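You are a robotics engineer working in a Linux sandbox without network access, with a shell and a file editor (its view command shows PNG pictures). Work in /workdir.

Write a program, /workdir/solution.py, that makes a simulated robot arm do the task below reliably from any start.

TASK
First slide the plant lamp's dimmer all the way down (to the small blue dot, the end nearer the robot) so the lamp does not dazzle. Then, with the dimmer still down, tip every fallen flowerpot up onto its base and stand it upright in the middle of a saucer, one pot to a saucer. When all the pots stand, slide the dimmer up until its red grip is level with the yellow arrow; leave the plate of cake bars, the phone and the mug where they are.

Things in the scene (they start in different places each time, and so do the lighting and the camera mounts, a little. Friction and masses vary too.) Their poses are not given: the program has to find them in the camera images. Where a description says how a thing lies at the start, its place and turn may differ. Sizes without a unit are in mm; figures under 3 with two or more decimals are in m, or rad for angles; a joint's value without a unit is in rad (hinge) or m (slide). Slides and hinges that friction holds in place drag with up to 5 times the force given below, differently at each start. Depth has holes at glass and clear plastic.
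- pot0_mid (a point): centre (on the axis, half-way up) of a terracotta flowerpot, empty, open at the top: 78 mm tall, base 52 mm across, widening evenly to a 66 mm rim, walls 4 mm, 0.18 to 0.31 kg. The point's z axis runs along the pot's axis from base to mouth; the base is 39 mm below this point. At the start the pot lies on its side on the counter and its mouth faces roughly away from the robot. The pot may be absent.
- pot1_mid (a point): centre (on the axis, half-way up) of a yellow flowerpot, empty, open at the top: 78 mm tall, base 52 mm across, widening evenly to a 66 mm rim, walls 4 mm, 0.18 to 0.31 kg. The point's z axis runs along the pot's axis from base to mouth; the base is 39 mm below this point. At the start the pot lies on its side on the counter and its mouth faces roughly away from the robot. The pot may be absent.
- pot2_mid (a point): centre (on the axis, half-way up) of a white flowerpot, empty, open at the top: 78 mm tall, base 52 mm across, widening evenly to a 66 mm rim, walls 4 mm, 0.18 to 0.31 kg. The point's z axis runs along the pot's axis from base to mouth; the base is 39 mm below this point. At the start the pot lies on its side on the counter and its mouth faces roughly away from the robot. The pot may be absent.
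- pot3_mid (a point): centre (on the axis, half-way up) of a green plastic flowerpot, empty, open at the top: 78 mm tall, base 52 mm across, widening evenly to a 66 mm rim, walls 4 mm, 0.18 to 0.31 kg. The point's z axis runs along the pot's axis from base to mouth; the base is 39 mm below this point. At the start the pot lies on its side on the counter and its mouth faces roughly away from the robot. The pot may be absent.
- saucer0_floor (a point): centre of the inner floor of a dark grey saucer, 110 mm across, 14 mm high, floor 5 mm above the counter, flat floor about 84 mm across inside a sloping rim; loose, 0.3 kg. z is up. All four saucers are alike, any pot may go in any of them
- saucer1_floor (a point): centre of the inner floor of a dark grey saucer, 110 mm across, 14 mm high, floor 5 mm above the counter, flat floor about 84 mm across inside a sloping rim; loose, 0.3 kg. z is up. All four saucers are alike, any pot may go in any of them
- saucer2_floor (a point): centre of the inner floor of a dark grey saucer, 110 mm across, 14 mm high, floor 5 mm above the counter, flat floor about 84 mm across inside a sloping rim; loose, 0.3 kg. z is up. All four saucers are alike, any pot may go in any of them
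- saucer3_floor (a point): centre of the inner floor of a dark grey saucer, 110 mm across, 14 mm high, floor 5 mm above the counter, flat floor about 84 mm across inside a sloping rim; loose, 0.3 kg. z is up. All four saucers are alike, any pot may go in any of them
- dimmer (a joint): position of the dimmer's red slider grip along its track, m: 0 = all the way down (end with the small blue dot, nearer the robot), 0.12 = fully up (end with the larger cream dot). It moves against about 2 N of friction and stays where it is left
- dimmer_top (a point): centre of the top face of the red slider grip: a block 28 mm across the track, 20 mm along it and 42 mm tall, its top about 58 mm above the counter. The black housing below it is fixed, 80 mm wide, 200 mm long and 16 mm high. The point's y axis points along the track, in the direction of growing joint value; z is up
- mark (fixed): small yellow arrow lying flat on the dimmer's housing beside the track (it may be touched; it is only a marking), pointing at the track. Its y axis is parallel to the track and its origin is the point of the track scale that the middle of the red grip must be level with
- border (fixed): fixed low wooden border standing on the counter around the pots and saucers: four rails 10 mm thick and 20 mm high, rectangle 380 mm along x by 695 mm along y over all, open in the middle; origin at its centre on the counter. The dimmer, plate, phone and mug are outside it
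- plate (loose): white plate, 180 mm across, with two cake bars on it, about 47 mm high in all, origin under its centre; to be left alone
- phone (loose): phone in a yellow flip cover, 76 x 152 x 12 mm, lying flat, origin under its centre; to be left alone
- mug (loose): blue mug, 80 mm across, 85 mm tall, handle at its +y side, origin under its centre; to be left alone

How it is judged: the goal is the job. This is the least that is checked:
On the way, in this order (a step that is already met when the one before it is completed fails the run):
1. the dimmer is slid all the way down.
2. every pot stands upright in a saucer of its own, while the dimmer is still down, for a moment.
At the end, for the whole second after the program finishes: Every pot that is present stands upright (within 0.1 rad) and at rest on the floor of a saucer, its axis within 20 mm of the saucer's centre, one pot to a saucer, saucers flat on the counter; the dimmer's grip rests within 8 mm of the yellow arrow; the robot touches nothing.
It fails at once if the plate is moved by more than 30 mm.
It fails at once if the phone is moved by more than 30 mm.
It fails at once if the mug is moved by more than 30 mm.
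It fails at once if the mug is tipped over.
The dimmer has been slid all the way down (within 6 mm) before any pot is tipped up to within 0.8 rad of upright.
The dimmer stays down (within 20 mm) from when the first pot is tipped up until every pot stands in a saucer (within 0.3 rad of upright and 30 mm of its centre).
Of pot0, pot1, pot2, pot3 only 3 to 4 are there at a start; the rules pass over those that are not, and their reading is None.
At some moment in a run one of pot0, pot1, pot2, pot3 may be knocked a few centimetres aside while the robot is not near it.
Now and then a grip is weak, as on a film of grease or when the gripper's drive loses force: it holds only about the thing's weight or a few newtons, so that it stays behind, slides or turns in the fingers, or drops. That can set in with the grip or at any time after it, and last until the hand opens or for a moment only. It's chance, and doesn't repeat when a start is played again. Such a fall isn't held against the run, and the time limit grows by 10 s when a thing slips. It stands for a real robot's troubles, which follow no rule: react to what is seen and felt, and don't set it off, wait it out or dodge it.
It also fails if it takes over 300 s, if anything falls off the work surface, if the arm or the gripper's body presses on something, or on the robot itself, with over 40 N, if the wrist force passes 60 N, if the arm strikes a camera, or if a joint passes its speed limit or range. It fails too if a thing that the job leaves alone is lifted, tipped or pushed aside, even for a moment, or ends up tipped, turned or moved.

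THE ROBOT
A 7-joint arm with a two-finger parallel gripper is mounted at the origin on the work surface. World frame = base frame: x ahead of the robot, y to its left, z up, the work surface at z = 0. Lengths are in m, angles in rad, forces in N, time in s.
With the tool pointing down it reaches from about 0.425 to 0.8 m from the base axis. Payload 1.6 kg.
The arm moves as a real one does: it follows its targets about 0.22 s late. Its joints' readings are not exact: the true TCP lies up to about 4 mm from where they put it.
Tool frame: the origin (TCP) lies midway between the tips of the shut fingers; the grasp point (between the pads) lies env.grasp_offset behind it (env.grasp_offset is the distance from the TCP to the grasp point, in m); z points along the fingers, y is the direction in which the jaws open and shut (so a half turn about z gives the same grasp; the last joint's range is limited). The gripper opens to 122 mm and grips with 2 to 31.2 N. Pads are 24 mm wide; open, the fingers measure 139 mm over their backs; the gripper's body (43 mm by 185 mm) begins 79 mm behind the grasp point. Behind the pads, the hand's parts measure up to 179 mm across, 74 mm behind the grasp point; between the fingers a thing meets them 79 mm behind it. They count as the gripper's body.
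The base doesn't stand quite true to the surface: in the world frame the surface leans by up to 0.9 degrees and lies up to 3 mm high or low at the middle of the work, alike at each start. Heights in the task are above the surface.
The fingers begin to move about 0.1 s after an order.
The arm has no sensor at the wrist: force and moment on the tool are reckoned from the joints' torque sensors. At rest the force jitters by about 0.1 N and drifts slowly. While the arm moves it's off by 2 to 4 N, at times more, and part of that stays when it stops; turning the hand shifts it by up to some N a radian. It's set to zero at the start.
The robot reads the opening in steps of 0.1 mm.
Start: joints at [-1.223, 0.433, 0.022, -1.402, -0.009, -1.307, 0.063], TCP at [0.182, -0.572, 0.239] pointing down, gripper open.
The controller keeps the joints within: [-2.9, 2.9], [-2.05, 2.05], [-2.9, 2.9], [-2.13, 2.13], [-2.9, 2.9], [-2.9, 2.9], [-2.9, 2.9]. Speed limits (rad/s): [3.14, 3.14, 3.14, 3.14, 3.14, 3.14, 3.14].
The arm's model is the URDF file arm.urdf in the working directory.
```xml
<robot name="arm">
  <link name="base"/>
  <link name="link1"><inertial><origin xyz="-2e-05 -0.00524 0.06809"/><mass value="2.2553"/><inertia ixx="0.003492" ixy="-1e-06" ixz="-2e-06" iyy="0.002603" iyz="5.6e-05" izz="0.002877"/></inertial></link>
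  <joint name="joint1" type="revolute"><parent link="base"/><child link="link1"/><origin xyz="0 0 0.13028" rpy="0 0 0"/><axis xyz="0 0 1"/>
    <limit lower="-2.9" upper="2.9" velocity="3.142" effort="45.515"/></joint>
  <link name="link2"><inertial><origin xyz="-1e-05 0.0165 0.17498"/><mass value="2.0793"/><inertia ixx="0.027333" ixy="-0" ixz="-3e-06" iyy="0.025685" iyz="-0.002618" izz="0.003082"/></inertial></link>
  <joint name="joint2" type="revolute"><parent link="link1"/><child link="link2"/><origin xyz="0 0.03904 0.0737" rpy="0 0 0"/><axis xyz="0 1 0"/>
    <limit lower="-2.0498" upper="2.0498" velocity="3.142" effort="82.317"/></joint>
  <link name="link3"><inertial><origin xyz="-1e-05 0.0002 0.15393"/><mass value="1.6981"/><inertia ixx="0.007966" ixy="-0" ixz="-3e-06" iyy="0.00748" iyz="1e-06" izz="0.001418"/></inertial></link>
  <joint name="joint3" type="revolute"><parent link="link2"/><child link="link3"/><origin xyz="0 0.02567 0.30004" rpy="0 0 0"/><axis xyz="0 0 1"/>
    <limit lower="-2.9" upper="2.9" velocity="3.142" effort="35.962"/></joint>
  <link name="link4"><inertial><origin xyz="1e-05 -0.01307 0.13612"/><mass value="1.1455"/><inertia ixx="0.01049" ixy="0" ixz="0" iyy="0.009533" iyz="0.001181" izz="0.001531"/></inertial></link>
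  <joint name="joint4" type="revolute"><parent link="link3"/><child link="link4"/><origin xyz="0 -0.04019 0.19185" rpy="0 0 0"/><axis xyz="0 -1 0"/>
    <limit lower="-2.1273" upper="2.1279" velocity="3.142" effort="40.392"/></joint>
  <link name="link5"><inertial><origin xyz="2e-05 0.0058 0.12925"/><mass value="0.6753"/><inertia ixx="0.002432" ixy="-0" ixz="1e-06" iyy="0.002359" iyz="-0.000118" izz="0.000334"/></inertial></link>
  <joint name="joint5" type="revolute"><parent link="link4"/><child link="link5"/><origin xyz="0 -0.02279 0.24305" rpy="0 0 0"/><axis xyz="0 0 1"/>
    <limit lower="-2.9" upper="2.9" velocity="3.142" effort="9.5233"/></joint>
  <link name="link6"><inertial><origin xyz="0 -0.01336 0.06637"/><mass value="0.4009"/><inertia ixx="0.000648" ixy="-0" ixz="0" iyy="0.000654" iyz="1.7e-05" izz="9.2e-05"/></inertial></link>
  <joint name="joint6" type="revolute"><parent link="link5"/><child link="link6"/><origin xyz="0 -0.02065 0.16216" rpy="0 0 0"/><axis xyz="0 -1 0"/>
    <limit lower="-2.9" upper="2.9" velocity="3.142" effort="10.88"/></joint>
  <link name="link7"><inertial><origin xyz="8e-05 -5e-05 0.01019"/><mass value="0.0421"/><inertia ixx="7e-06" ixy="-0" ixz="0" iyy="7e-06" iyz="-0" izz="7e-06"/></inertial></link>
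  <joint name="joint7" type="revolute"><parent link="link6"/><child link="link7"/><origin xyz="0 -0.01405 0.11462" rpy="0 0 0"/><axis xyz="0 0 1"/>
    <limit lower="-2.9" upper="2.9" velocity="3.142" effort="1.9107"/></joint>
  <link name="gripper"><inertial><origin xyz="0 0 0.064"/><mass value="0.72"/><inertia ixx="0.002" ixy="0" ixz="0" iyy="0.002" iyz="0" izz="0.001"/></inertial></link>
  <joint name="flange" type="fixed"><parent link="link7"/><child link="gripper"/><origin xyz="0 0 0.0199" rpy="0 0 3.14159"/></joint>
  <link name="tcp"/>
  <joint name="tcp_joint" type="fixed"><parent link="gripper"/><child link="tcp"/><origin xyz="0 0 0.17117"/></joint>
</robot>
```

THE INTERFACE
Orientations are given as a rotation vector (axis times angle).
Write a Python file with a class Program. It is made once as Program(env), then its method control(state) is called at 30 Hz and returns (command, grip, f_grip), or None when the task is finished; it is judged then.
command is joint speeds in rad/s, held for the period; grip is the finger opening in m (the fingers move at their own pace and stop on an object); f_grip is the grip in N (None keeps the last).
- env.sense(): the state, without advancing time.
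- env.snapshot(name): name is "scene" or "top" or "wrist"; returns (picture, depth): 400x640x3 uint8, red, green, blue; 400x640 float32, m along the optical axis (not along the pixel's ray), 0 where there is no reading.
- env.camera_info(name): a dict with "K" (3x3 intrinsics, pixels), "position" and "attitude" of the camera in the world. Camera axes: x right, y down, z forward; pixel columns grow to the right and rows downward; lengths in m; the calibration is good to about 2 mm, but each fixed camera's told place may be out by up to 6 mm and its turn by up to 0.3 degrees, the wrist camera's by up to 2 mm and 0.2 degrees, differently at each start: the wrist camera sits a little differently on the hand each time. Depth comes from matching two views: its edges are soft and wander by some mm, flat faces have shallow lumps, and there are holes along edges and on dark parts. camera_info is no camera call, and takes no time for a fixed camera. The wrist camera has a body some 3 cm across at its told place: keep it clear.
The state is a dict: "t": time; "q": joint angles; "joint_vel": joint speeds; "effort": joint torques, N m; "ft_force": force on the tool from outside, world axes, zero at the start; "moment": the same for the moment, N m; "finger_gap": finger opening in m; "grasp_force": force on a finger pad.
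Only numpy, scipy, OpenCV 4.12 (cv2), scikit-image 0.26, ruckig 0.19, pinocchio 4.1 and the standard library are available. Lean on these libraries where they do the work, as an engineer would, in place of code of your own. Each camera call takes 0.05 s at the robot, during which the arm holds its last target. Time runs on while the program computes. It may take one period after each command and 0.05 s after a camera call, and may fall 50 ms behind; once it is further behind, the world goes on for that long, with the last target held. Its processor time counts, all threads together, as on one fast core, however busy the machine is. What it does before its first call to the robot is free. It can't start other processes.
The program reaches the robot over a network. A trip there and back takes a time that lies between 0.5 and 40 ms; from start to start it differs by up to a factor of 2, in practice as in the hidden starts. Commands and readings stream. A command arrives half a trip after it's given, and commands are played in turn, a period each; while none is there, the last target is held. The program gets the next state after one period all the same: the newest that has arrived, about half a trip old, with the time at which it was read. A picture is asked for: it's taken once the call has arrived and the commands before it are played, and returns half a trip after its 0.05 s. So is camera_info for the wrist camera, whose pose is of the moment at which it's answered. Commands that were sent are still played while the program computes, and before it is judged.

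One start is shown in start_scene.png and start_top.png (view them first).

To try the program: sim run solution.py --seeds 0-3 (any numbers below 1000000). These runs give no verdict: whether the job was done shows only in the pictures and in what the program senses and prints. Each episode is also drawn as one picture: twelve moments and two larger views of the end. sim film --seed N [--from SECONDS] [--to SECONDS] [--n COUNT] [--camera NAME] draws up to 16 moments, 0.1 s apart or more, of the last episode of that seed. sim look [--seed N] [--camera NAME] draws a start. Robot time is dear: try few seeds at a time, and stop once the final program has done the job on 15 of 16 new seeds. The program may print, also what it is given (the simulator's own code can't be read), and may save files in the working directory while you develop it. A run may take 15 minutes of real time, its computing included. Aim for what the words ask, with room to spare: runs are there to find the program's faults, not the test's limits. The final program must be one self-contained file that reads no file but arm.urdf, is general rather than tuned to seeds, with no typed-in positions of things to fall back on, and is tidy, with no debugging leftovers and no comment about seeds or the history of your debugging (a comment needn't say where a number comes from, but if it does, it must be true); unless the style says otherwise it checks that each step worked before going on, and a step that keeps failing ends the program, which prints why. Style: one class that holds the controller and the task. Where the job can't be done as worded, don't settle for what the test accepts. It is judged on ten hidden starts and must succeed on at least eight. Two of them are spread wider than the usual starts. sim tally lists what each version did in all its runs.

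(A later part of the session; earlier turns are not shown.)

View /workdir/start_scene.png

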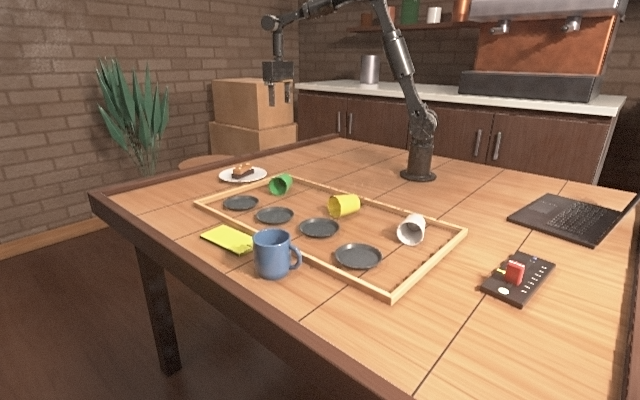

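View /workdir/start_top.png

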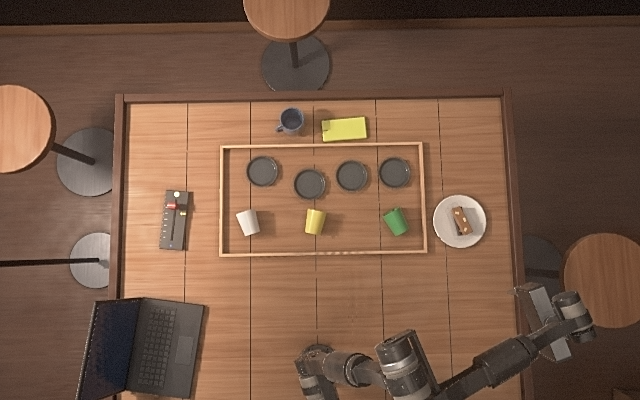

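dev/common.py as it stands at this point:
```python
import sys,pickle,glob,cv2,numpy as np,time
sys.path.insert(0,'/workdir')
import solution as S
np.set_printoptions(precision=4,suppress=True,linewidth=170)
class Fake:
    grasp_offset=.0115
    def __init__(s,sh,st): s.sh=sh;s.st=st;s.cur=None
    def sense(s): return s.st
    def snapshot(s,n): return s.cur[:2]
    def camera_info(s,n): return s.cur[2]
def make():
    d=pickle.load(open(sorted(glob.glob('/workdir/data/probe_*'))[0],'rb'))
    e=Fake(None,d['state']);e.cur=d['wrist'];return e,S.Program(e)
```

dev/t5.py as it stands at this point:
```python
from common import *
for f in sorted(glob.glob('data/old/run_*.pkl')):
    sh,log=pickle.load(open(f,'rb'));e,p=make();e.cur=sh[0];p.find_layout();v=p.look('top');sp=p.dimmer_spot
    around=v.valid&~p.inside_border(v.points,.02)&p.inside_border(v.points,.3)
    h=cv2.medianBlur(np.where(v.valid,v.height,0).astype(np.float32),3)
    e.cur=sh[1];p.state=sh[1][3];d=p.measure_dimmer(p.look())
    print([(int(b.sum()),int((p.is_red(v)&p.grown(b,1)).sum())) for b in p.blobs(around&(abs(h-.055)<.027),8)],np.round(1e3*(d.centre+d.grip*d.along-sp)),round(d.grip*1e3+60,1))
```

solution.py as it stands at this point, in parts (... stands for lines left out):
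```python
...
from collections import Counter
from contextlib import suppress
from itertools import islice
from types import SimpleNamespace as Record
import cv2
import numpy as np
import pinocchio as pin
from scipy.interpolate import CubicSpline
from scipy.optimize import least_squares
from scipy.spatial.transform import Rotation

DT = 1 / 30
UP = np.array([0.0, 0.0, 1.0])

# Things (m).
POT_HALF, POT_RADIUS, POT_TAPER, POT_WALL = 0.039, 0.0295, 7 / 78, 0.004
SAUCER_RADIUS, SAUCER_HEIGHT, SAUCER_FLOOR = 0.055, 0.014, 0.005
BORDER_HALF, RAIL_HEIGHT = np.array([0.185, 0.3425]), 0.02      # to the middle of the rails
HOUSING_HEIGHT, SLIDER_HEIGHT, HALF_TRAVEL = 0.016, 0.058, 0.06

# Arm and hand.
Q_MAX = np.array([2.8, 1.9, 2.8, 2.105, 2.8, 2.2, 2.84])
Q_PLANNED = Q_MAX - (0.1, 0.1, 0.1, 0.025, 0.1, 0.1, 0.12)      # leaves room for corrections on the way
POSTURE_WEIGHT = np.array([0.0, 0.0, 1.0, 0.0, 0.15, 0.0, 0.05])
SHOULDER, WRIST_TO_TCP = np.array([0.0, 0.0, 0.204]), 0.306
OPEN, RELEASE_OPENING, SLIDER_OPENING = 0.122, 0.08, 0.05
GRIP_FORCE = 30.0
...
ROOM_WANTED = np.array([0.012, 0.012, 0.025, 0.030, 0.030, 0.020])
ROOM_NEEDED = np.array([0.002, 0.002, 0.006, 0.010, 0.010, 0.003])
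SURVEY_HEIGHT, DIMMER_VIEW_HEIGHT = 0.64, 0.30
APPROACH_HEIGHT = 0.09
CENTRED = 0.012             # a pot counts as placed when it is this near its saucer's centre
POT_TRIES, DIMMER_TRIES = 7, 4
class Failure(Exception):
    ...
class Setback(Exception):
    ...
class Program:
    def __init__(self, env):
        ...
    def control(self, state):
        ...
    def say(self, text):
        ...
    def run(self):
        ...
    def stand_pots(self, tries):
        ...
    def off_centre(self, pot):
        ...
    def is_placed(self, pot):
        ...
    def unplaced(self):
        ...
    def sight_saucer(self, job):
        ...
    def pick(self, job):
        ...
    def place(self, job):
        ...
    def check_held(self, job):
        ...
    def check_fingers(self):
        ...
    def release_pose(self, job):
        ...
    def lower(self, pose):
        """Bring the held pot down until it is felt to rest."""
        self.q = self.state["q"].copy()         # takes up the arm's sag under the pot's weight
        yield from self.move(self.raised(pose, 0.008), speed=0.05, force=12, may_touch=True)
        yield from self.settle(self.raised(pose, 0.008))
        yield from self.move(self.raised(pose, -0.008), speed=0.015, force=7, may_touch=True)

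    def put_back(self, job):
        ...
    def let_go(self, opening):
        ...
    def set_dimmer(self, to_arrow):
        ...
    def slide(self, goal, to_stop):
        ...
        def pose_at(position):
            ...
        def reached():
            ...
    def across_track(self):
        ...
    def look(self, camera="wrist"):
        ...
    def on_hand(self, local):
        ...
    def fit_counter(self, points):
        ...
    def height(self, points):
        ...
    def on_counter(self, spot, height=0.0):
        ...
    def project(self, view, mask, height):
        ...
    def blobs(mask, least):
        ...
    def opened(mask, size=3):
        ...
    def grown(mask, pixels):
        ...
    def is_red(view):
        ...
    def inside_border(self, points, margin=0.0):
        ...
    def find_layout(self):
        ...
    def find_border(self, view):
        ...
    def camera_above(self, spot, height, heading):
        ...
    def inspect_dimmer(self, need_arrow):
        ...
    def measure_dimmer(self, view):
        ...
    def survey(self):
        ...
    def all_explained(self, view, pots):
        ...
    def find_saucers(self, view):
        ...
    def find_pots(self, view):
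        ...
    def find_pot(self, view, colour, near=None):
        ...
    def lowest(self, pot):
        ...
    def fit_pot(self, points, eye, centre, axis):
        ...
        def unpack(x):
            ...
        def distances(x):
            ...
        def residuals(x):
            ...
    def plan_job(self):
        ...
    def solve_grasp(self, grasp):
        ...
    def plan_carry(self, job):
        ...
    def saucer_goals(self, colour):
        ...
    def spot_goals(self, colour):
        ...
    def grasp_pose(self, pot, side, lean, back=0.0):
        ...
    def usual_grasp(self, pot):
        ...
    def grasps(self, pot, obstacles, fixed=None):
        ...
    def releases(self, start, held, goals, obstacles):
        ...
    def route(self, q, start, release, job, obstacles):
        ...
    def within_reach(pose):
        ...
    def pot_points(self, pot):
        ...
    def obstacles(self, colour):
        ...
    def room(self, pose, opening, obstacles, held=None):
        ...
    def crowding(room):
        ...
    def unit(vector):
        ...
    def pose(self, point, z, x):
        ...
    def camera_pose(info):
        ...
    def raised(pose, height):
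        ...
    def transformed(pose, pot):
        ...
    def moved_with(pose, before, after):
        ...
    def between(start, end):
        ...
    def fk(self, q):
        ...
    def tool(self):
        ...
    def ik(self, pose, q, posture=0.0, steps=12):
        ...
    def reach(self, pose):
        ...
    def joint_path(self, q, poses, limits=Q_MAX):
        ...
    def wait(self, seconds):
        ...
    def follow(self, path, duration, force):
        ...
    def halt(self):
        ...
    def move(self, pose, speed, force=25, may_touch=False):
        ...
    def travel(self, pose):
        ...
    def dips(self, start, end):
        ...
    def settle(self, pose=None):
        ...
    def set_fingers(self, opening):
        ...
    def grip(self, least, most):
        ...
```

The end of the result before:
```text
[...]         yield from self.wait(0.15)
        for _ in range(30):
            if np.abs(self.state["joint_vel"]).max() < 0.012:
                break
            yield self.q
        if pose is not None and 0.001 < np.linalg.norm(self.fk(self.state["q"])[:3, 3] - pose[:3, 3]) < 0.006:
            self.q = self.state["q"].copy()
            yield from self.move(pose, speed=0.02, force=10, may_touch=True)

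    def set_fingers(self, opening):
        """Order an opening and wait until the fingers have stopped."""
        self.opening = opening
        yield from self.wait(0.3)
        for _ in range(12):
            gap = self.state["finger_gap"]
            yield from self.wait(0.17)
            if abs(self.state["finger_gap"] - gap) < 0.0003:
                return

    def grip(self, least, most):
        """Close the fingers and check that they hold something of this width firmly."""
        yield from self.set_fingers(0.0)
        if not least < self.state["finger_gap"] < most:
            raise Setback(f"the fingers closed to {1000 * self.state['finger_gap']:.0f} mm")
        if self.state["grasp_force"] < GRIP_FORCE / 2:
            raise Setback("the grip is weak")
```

```bash
cd /workdir; sed -i 's/"""Bring the held pot down until it is felt to rest."""/"""Bring the held pot down until the arm, which is soft, no longer carries its weight."""/' solution.py; sim run solution.py --seeds 200-203 --film | grep -v printed
```

```text
seed 200: ran (123.47 s, 5.73 s of it while the program computed)
  peaks (forces smoothed over 0.04 s; joint_speed as a share of its limit): {'wrist_N': 28.09, 'joint_speed': 0.55}
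      4.5 s  dimmer at 76.2 mm, wanted 0.0 mm
     17.1 s  dimmer at -1.1 mm, wanted 0.0 mm
     19.5 s  moving the green pot to a saucer
     42.0 s  moving the white pot to a saucer
     63.1 s  moving the yellow pot to a saucer
     83.6 s  moving the terracotta pot to a saucer
    108.5 s  dimmer at -0.9 mm, wanted 50.0 mm
    119.0 s  dimmer at 49.3 mm, wanted 50.0 mm
    121.4 s  done; off the saucers' centres: green 4 mm, yellow 4 mm, white 3 mm, terracotta 2 mm
seed 201: ran (124.77 s, 6.51 s of it while the program computed)
  peaks (forces smoothed over 0.04 s; joint_speed as a share of its limit): {'wrist_N': 23.9, 'joint_speed': 0.5}
      4.3 s  dimmer at 74.9 mm, wanted 0.0 mm
     17.1 s  dimmer at -1.0 mm, wanted 0.0 mm
     19.3 s  moving the white pot to a saucer
     41.7 s  moving the terracotta pot to a saucer
     62.4 s  moving the yellow pot to a saucer
     83.6 s  moving the green pot to a saucer
    104.0 s  only 4 pots and 3 saucers made out; looking again
    109.3 s  dimmer at -1.1 mm, wanted 59.0 mm
    120.3 s  dimmer at 58.7 mm, wanted 59.0 mm
    122.7 s  done; off the saucers' centres: white 5 mm, yellow 2 mm, terracotta 3 mm, green 2 mm
seed 202: ran (115.97 s, 4.9 s of it while the program computed)
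  peaks (forces smoothed over 0.04 s; joint_speed as a share of its limit): {'wrist_N': 13.28, 'joint_speed': 0.48}
      4.4 s  dimmer at 55.1 mm, wanted 0.0 mm
     15.6 s  dimmer at -0.1 mm, wanted 0.0 mm
     17.9 s  moving the terracotta pot to a saucer
     38.1 s  moving the terracotta pot to a saucer
     55.4 s  moving the green pot to a saucer
     75.7 s  moving the yellow pot to a saucer
    101.8 s  dimmer at -0.5 mm, wanted 35.2 mm
    111.7 s  dimmer at 35.1 mm, wanted 35.2 mm
    114.1 s  done; off the saucers' centres: terracotta 4 mm, green 4 mm, yellow 4 mm
seed 203: ran (102.24 s, 3.92 s of it while the program computed)
  peaks (forces smoothed over 0.04 s; joint_speed as a share of its limit): {'wrist_N': 15.14, 'joint_speed': 0.51}
      4.7 s  dimmer at 99.0 mm, wanted 0.0 mm
     16.8 s  dimmer at 0.2 mm, wanted 0.0 mm
     19.1 s  moving the white pot to a saucer
     41.1 s  moving the yellow pot to a saucer
     61.4 s  moving the green pot to a saucer
     87.2 s  dimmer at 0.5 mm, wanted 38.6 mm
     98.0 s  dimmer at 37.9 mm, wanted 38.6 mm
    100.3 s  done; off the saucers' centres: green 5 mm, yellow 6 mm, white 5 mm
seed 200 drawn, picture: /workdir/pics/film_45_200.png
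seed 201 drawn, picture: /workdir/pics/film_45_201.png
seed 202 drawn, picture: /workdir/pics/film_45_202.png
seed 203 drawn, picture: /workdir/pics/film_45_203.png
4 run
```

```bash
cd /workdir; sim film --seed 201 --from 103.5 --to 106 --n 4 --camera wrist; sim film --seed 202 --from 32 --to 43 --n 12; ls -t pics | head -3
```

View /workdir/pics/film_45_201.png

```text
picture: /workdir/pics/part_1_201.png
picture: /workdir/pics/part_2_202.png
part_2_202.png
part_1_201.png
film_45_203.png
```

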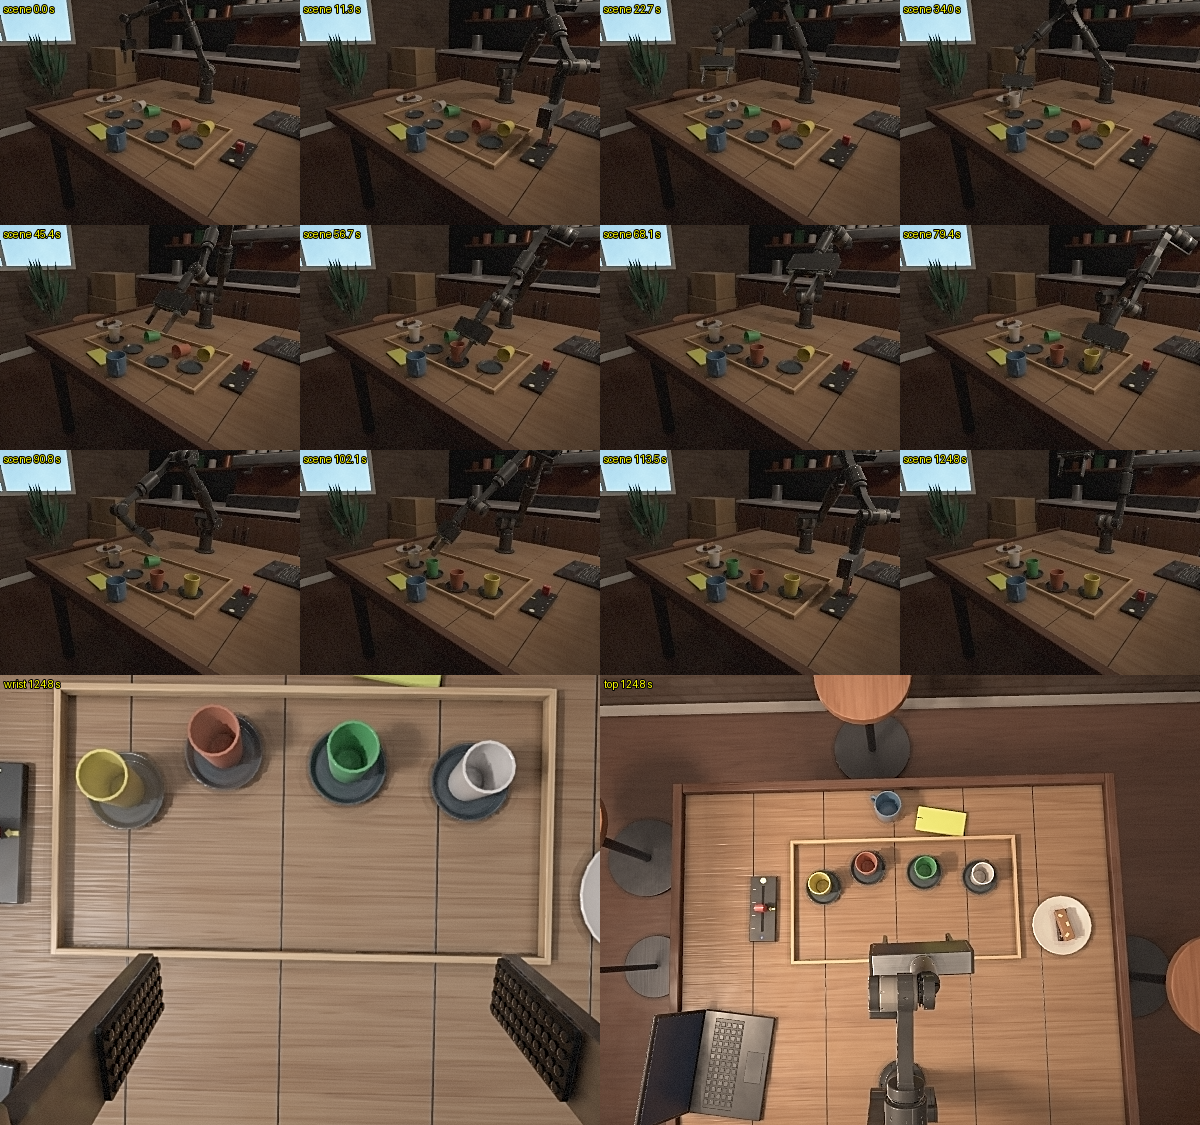

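View /workdir/pics/part_2_202.png

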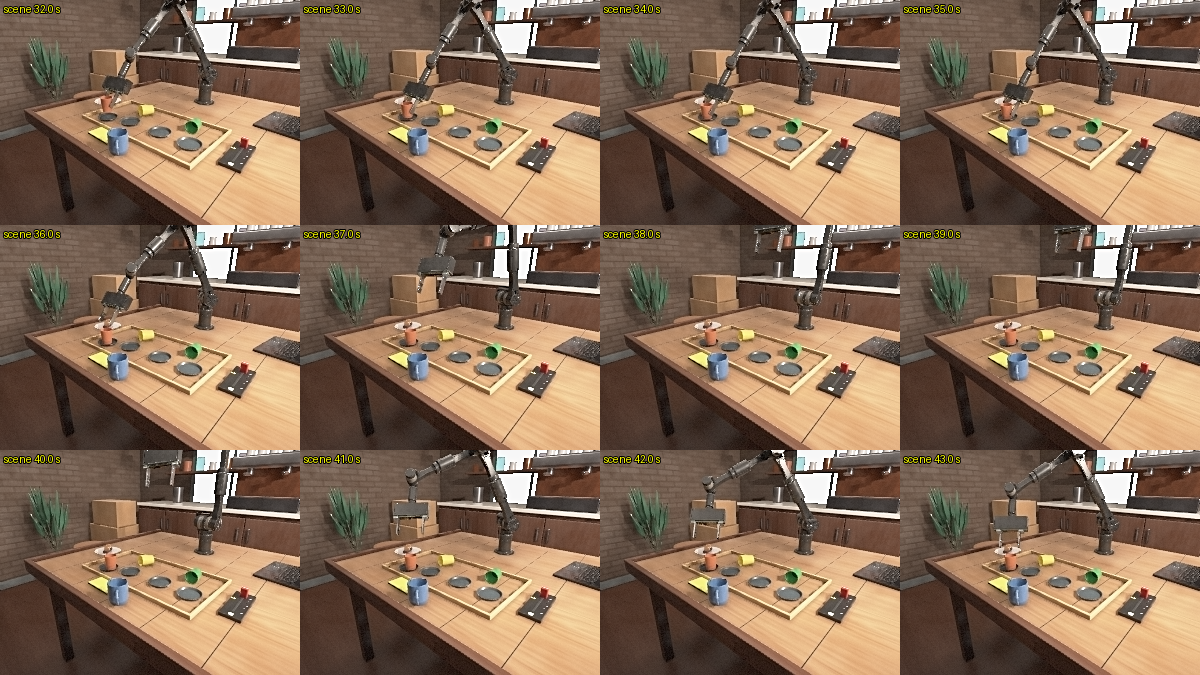

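```bash
cd /workdir; sim film --seed 202 --from 33.5 --to 44.5 --n 12 --camera wrist; cp pics/$(ls -t pics | head -1) pics/b.png; grep -n "def survey" -A62 solution.py
```

View /workdir/pics/b.png

```text
picture: /workdir/pics/part_3_202.png
458:    def survey(self):
459-        """Find all pots and saucers from high above the border."""
460-        self.opening = OPEN
461-        for shift in ((-0.105, 0.0), (-0.16, 0.08), (-0.16, -0.08), (-0.05, 0.0)):
462-            yield from self.travel(self.camera_above(self.border + shift, SURVEY_HEIGHT, np.array([1.0, 0.0, 0.0])))
463-            view = self.look()
464-            self.border = self.find_border(view)
465-            saucers = self.find_saucers(view)
466-            pots = self.find_pots(view)
467-            if set(self.pots) <= set(pots) and len(saucers) >= len(pots) > 0 and self.all_explained(view, pots):
468-                self.pots, self.saucers = pots, saucers
469-                return
470-            self.say(f"only {len(pots)} pots and {len(saucers)} saucers made out; looking again")
471-        raise Failure("not all pots and saucers can be seen")
472-
473-    def all_explained(self, view, pots):
474-        """Whether everything tall within the border belongs to one of the pots."""
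475-        tall = self.opened(view.valid & (np.abs(view.height - 0.1) < 0.065) & self.inside_border(view.points, -0.005))
476-        points = view.points[tall]
477-        for pot in pots.values():
478-            points = points[np.linalg.norm(points - pot.centre, axis=1) > 0.062]
479-        return len(points) < 150
480-
481-    def find_saucers(self, view):
482-        """Centres of the saucers, by fitting circles to the edges between grey and wood."""
483-        low = view.valid & (view.height < 0.021) & self.inside_border(view.points, 0.01)
484-        if low.sum() < 1000:
485-            return []
486-        red, _, blue = cv2.split(cv2.blur(view.image, (3, 3)).astype(np.float32))
487-        warmth = np.uint8(np.clip(128 + 256 * (red - blue) / (red + blue + 1), 0, 255))
488-        threshold = min(cv2.threshold(warmth[low], 0, 255, cv2.THRESH_OTSU)[0], np.percentile(warmth[low], 75) - 25)
489-        grey = self.opened(low & (warmth <= threshold), 5)
490-        wood = self.grown(low & (warmth > threshold), 1)
491-        edge, area = self.project(view, grey & wood, SAUCER_HEIGHT - 0.002), self.project(view, grey, 0.008)[::5]
492-        cell, corner = 0.003, self.border - BORDER_HALF
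493-        turn = np.linspace(0, 2 * np.pi, 90, endpoint=False)
494-        ring = SAUCER_RADIUS * np.c_[np.cos(turn), np.sin(turn)]
495-        shape = (2 * BORDER_HALF / cell).astype(int)
496-        saucers = []
497-        for _ in range(6):
498-            if len(edge) < 50 or len(saucers) == 4:
499-                break
500-            votes = ((edge[:, None] + ring - corner) / cell).reshape(-1, 2).T
501-            votes = cv2.GaussianBlur(np.histogram2d(*votes, shape, [(0, n) for n in shape])[0], (0, 0), 1)
502-            centre = corner + (np.array(np.unravel_index(votes.argmax(), shape)) + 0.5) * cell
503-            on_arc = np.abs(np.linalg.norm(edge - centre, axis=1) - SAUCER_RADIUS) < 0.005
504-            arc, edge = edge[on_arc], edge[~on_arc]
505-            sectors = np.histogram(np.arctan2(*(arc - centre).T), 36, (-np.pi, np.pi))[0]
506-            filled = np.sum(np.linalg.norm(area - centre, axis=1) < SAUCER_RADIUS) > 80
507-            apart = all(np.linalg.norm(centre - saucer) > 1.7 * SAUCER_RADIUS for saucer in saucers)
508-            if np.sum(sectors > 2) >= 12 and filled and apart:
509-                saucers.append(least_squares(lambda c: np.linalg.norm(arc - c, axis=1) - SAUCER_RADIUS, centre,
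510-                                             loss="cauchy", f_scale=0.002).x)
511-        return saucers
512-
513-    def find_pots(self, view):
514-        """The pots by colour. Where two colours give the same pot, one is a highlight or a tint on it."""
515-        found = [(colour, self.find_pot(view, colour)) for colour in ("terracotta", "yellow", "white", "green")]
516-        pots = {}
517-        for colour, pot in sorted((item for item in found if item[1]), key=lambda item: -item[1].pixels):
518-            if all(np.linalg.norm(pot.centre - other.centre) > 0.04 for other in pots.values()):
519-                pots[colour] = pot
520-        return pots
```

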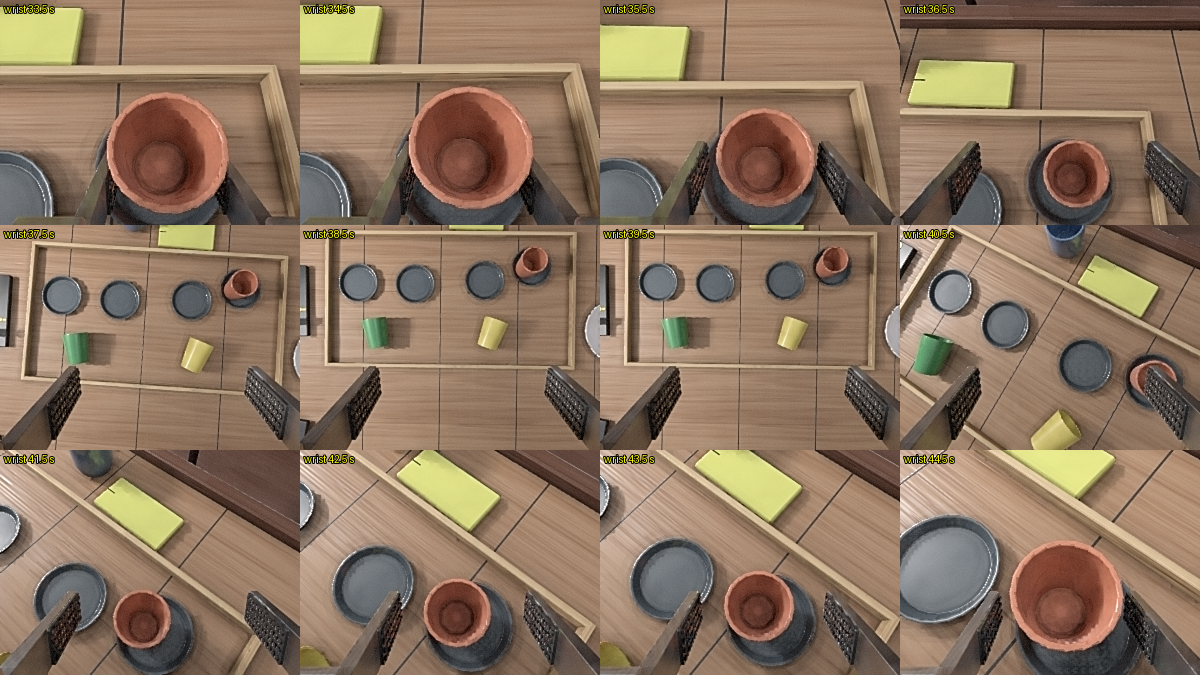

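```bash
cd /workdir; python - <<'E'
s=open('solution.py').read()
def rep(a,b):
    global s
    assert s.count(a)==1,(s.count(a),a)
    s=s.replace(a,b)
def block(a,b,new):
    global s
    i=s.index(a);j=s.index(b,i);s=s[:i]+new+s[j:]
block("        for shift in ((-0.105","    def all_explained",'''        saucers = []
        for attempt, shift in enumerate(((-0.105, 0.0), (-0.16, 0.08), (-0.16, -0.08), (-0.05, 0.0))):
            yield from self.travel(self.camera_above(self.border + shift, SURVEY_HEIGHT, np.array([1.0, 0.0, 0.0])))
            view = self.look()
            self.border = self.find_border(view)
            saucers = self.merged(saucers, self.find_saucers(view))
            if attempt >= 2:
                saucers = self.merged(saucers, self.saucers)        # a hidden one is taken to be where it was
            pots = self.find_pots(view)
            enough = len(saucers) >= (SAUCER_COUNT if attempt < 2 else len(pots))
            if pots and set(self.pots) <= set(pots) and enough and self.all_explained(view, pots):
                self.pots, self.saucers = pots, saucers
                return
            self.say(f"{len(pots)} pots and {len(saucers)} saucers made out; looking again")
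        raise Failure("not all pots and saucers can be seen")

    @staticmethod
    def merged(saucers, more):
        """The saucers, and those of the further ones that are not among them."""
        for centre in more:
            if all(np.linalg.norm(centre - saucer) > 1.7 * SAUCER_RADIUS for saucer in saucers):
                saucers = saucers + [centre]
        return saucers[:SAUCER_COUNT]

''')
block("    def find_saucers","    def find_pots",'''    def find_saucers(self, view):
        """Centres of the saucers, told from the wood by their colder colour."""
        low = view.valid & (view.height < 0.021) & self.inside_border(view.points, 0.01)
        if low.sum() < 1000:
            return []
        red, _, blue = cv2.split(cv2.blur(view.image, (3, 3)).astype(np.float32))
        warmth = np.uint8(np.clip(128 + 256 * (red - blue) / (red + blue + 1), 0, 255))
        wood = np.percentile(warmth[low], 75)
        split = min(cv2.threshold(warmth[low], 0, 255, cv2.THRESH_OTSU)[0], wood - 25)
        saucers = []
        for share in (0.0, 0.25, 0.5):      # glare and reflections make a saucer look warmer
            if len(saucers) < SAUCER_COUNT:
                cold = warmth <= split + share * (wood - split)
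                saucers = self.merged(saucers, self.fit_saucers(view, self.opened(low & cold, 5), low & ~cold))
        return saucers

    def fit_saucers(self, view, grey, wood):
        """Centres of the circles of a saucer's size that lie along the edges between grey and wood."""
        edge = self.project(view, grey & self.grown(wood, 1), SAUCER_HEIGHT - 0.002)
        area = self.project(view, grey, 0.008)[::5]
        cell, corner = 0.003, self.border - BORDER_HALF
        turn = np.linspace(0, 2 * np.pi, 90, endpoint=False)
        ring = SAUCER_RADIUS * np.c_[np.cos(turn), np.sin(turn)]
        shape = (2 * BORDER_HALF / cell).astype(int)
        centres = []
        for _ in range(6):
            if len(edge) < 50:
                break
            votes = ((edge[:, None] + ring - corner) / cell).reshape(-1, 2).T
            votes = cv2.GaussianBlur(np.histogram2d(*votes, shape, [(0, n) for n in shape])[0], (0, 0), 1)
            centre = corner + (np.array(np.unravel_index(votes.argmax(), shape)) + 0.5) * cell
            on_arc = np.abs(np.linalg.norm(edge - centre, axis=1) - SAUCER_RADIUS) < 0.005
            arc, edge = edge[on_arc], edge[~on_arc]
            sectors = np.histogram(np.arctan2(*(arc - centre).T), 36, (-np.pi, np.pi))[0]
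            filled = np.sum(np.linalg.norm(area - centre, axis=1) < SAUCER_RADIUS) > 80
            if np.sum(sectors > 2) >= 12 and filled and self.has_rim(view, centre):
                centres.append(least_squares(lambda c: np.linalg.norm(arc - c, axis=1) - SAUCER_RADIUS, centre,
                                             loss="cauchy", f_scale=0.002).x)
        return centres

    @staticmethod
    def has_rim(view, centre):
        """Whether a saucer's rim rises around this place, unlike around a patch of glare on the counter."""
        radius = np.linalg.norm(view.points[::2, ::2, :2] - centre, axis=-1)
        heights = view.height[::2, ::2][view.valid[::2, ::2] & (np.abs(radius - SAUCER_RADIUS + 0.007) < 0.005)]
        return len(heights) > 20 and np.median(heights) > 0.004

''')
rep("SAUCER_RADIUS, SAUCER_HEIGHT, SAUCER_FLOOR = 0.055, 0.014, 0.005","SAUCER_RADIUS, SAUCER_HEIGHT, SAUCER_FLOOR = 0.055, 0.014, 0.005\nSAUCER_COUNT = 4")
open('solution.py','w').write(s)
E
cat > dev/t7.py <<'E'
from common import *
import collections
cnt=collections.Counter();ts=[];dev=[]
for f in sorted(glob.glob('data/old/run_*.pkl')):
    sh,log=pickle.load(open(f,'rb'));e,p=make();e.cur=sh[0];p.find_layout()
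    for k in range(2,len(sh)):
        if sh[k][2]['position'][2]<.55: continue
        e.cur=sh[k];p.state=sh[k][3];v=p.look();p.border=p.find_border(v)
        t=time.time();a=p.find_saucers(v);ts.append(time.time()-t);cnt[('plain',len(a))]+=1
        # warm glare laid over one side of the picture
        w=np.exp(-((np.arange(640)-150)/130.)**2)[None,:,None]
        v.image=np.clip(v.image+w*np.array([62,46,32]),0,255).astype(np.uint8)
        b=p.find_saucers(v);cnt[('glare',len(b))]+=1
        dev+=[min(np.linalg.norm(x-y) for y in a) for x in b]
print(cnt,max(ts),np.percentile(dev,[50,95,100]))
E
OMP_NUM_THREADS=1 python dev/t7.py
```

```text
Counter({('plain', 4): 76, ('glare', 4): 76}) 0.05012392997741699 [0.001  0.0032 0.0133]
```

```bash
cd /workdir; python - <<'E'
s=open('solution.py').read()
def rep(a,b):
    global s
    assert s.count(a)==1,(s.count(a),a)
    s=s.replace(a,b)
rep('''        saucers = []
        for share in (0.0, 0.25, 0.5):      # glare and reflections make a saucer look warmer
            if len(saucers) < SAUCER_COUNT:
                cold = warmth <= split + share * (wood - split)
                saucers = self.merged(saucers, self.fit_saucers(view, self.opened(low & cold, 5), low & ~cold))
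        return saucers
''','''        circles = []
        for share in (0.0, 0.25, 0.5):      # glare and reflections make a saucer look warmer
            cold = warmth <= split + share * (wood - split)
            circles += self.fit_saucers(view, self.opened(low & cold, 5), low & ~cold)
        return self.merged([], [circle.centre for circle in sorted(circles, key=lambda circle: -circle.sectors)])
''')
rep('"""Centres of the circles of a saucer\'s size that lie along the edges between grey and wood."""','"""Circles of a saucer\'s size along the edges between grey and wood, and how much of each is seen."""')
rep("        centres = []\n        for _ in range(6)","        circles = []\n        for _ in range(6)")
rep('''            sectors = np.histogram(np.arctan2(*(arc - centre).T), 36, (-np.pi, np.pi))[0]
''','''            sectors = np.sum(np.histogram(np.arctan2(*(arc - centre).T), 36, (-np.pi, np.pi))[0] > 2)
''')
rep('''            if np.sum(sectors > 2) >= 12 and filled and self.has_rim(view, centre):
                centres.append(least_squares(lambda c: np.linalg.norm(arc - c, axis=1) - SAUCER_RADIUS, centre,
                                             loss="cauchy", f_scale=0.002).x)
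        return centres
''','''            if sectors >= 12 and filled and self.has_rim(view, centre):
                fit = least_squares(lambda c: np.linalg.norm(arc - c, axis=1) - SAUCER_RADIUS, centre,
                                    loss="cauchy", f_scale=0.002)
                circles.append(Record(centre=fit.x, sectors=sectors))
        return circles
''')
open('solution.py','w').write(s)
E
OMP_NUM_THREADS=1 python dev/t7.py && sim run solution.py --seeds 300-303 --film | grep -v printed
```

```text
Counter({('plain', 4): 76, ('glare', 4): 76}) 0.10611248016357422 [0.0005 0.0022 0.0042]
seed 300: ran (130.49 s, 6.99 s of it while the program computed)
  peaks (forces smoothed over 0.04 s; joint_speed as a share of its limit): {'wrist_N': 13.64, 'joint_speed': 0.54}
      4.3 s  dimmer at 102.1 mm, wanted 0.0 mm
     17.3 s  dimmer at -1.1 mm, wanted 0.0 mm
     19.6 s  moving the green pot to a saucer
     43.2 s  moving the yellow pot to a saucer
     67.9 s  moving the white pot to a saucer
     90.2 s  moving the terracotta pot to a saucer
    116.8 s  dimmer at -0.8 mm, wanted 36.3 mm
    126.1 s  dimmer at 38.6 mm, wanted 36.3 mm
    128.4 s  done; off the saucers' centres: yellow 4 mm, green 7 mm, white 2 mm, terracotta 1 mm
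seed 301: ran (101.33 s, 4.58 s of it while the program computed)
  peaks (forces smoothed over 0.04 s; joint_speed as a share of its limit): {'wrist_N': 16.93, 'joint_speed': 0.49}
      4.3 s  dimmer at 64.4 mm, wanted 0.0 mm
     15.6 s  dimmer at -0.6 mm, wanted 0.0 mm
     17.9 s  moving the white pot to a saucer
     38.9 s  moving the terracotta pot to a saucer
     60.5 s  moving the yellow pot to a saucer
     86.3 s  dimmer at -0.1 mm, wanted 52.8 mm
     97.0 s  dimmer at 51.1 mm, wanted 52.8 mm
     99.3 s  done; off the saucers' centres: white 3 mm, terracotta 7 mm, yellow 1 mm
seed 302: ran (105.91 s, 4.46 s of it while the program computed)
  peaks (forces smoothed over 0.04 s; joint_speed as a share of its limit): {'wrist_N': 16.82, 'joint_speed': 0.48}
      4.5 s  dimmer at 94.5 mm, wanted 0.0 mm
     16.7 s  dimmer at 0.3 mm, wanted 0.0 mm
     19.1 s  moving the yellow pot to a saucer
     40.1 s  moving the white pot to a saucer
     61.5 s  moving the terracotta pot to a saucer
     91.3 s  dimmer at -0.1 mm, wanted 39.0 mm
    101.5 s  dimmer at 38.1 mm, wanted 39.0 mm
    103.9 s  done; off the saucers' centres: terracotta 3 mm, yellow 4 mm, white 5 mm
seed 303: ran (124.47 s, 5.85 s of it while the program computed)
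  peaks (forces smoothed over 0.04 s; joint_speed as a share of its limit): {'wrist_N': 23.17, 'joint_speed': 0.48}
      4.3 s  dimmer at 92.0 mm, wanted 0.0 mm
     17.3 s  dimmer at -0.2 mm, wanted 0.0 mm
     19.7 s  moving the terracotta pot to a saucer
     42.4 s  moving the white pot to a saucer
     64.0 s  moving the white pot to a saucer
     80.3 s  moving the yellow pot to a saucer
    109.9 s  dimmer at -0.3 mm, wanted 36.2 mm
    120.1 s  dimmer at 36.6 mm, wanted 36.2 mm
    122.4 s  done; off the saucers' centres: white 3 mm, yellow 4 mm, terracotta 3 mm
seed 300 drawn, picture: /workdir/pics/film_49_300.png
seed 301 drawn, picture: /workdir/pics/film_49_301.png
seed 302 drawn, picture: /workdir/pics/film_49_302.png
seed 303 drawn, picture: /workdir/pics/film_49_303.png
4 run
```

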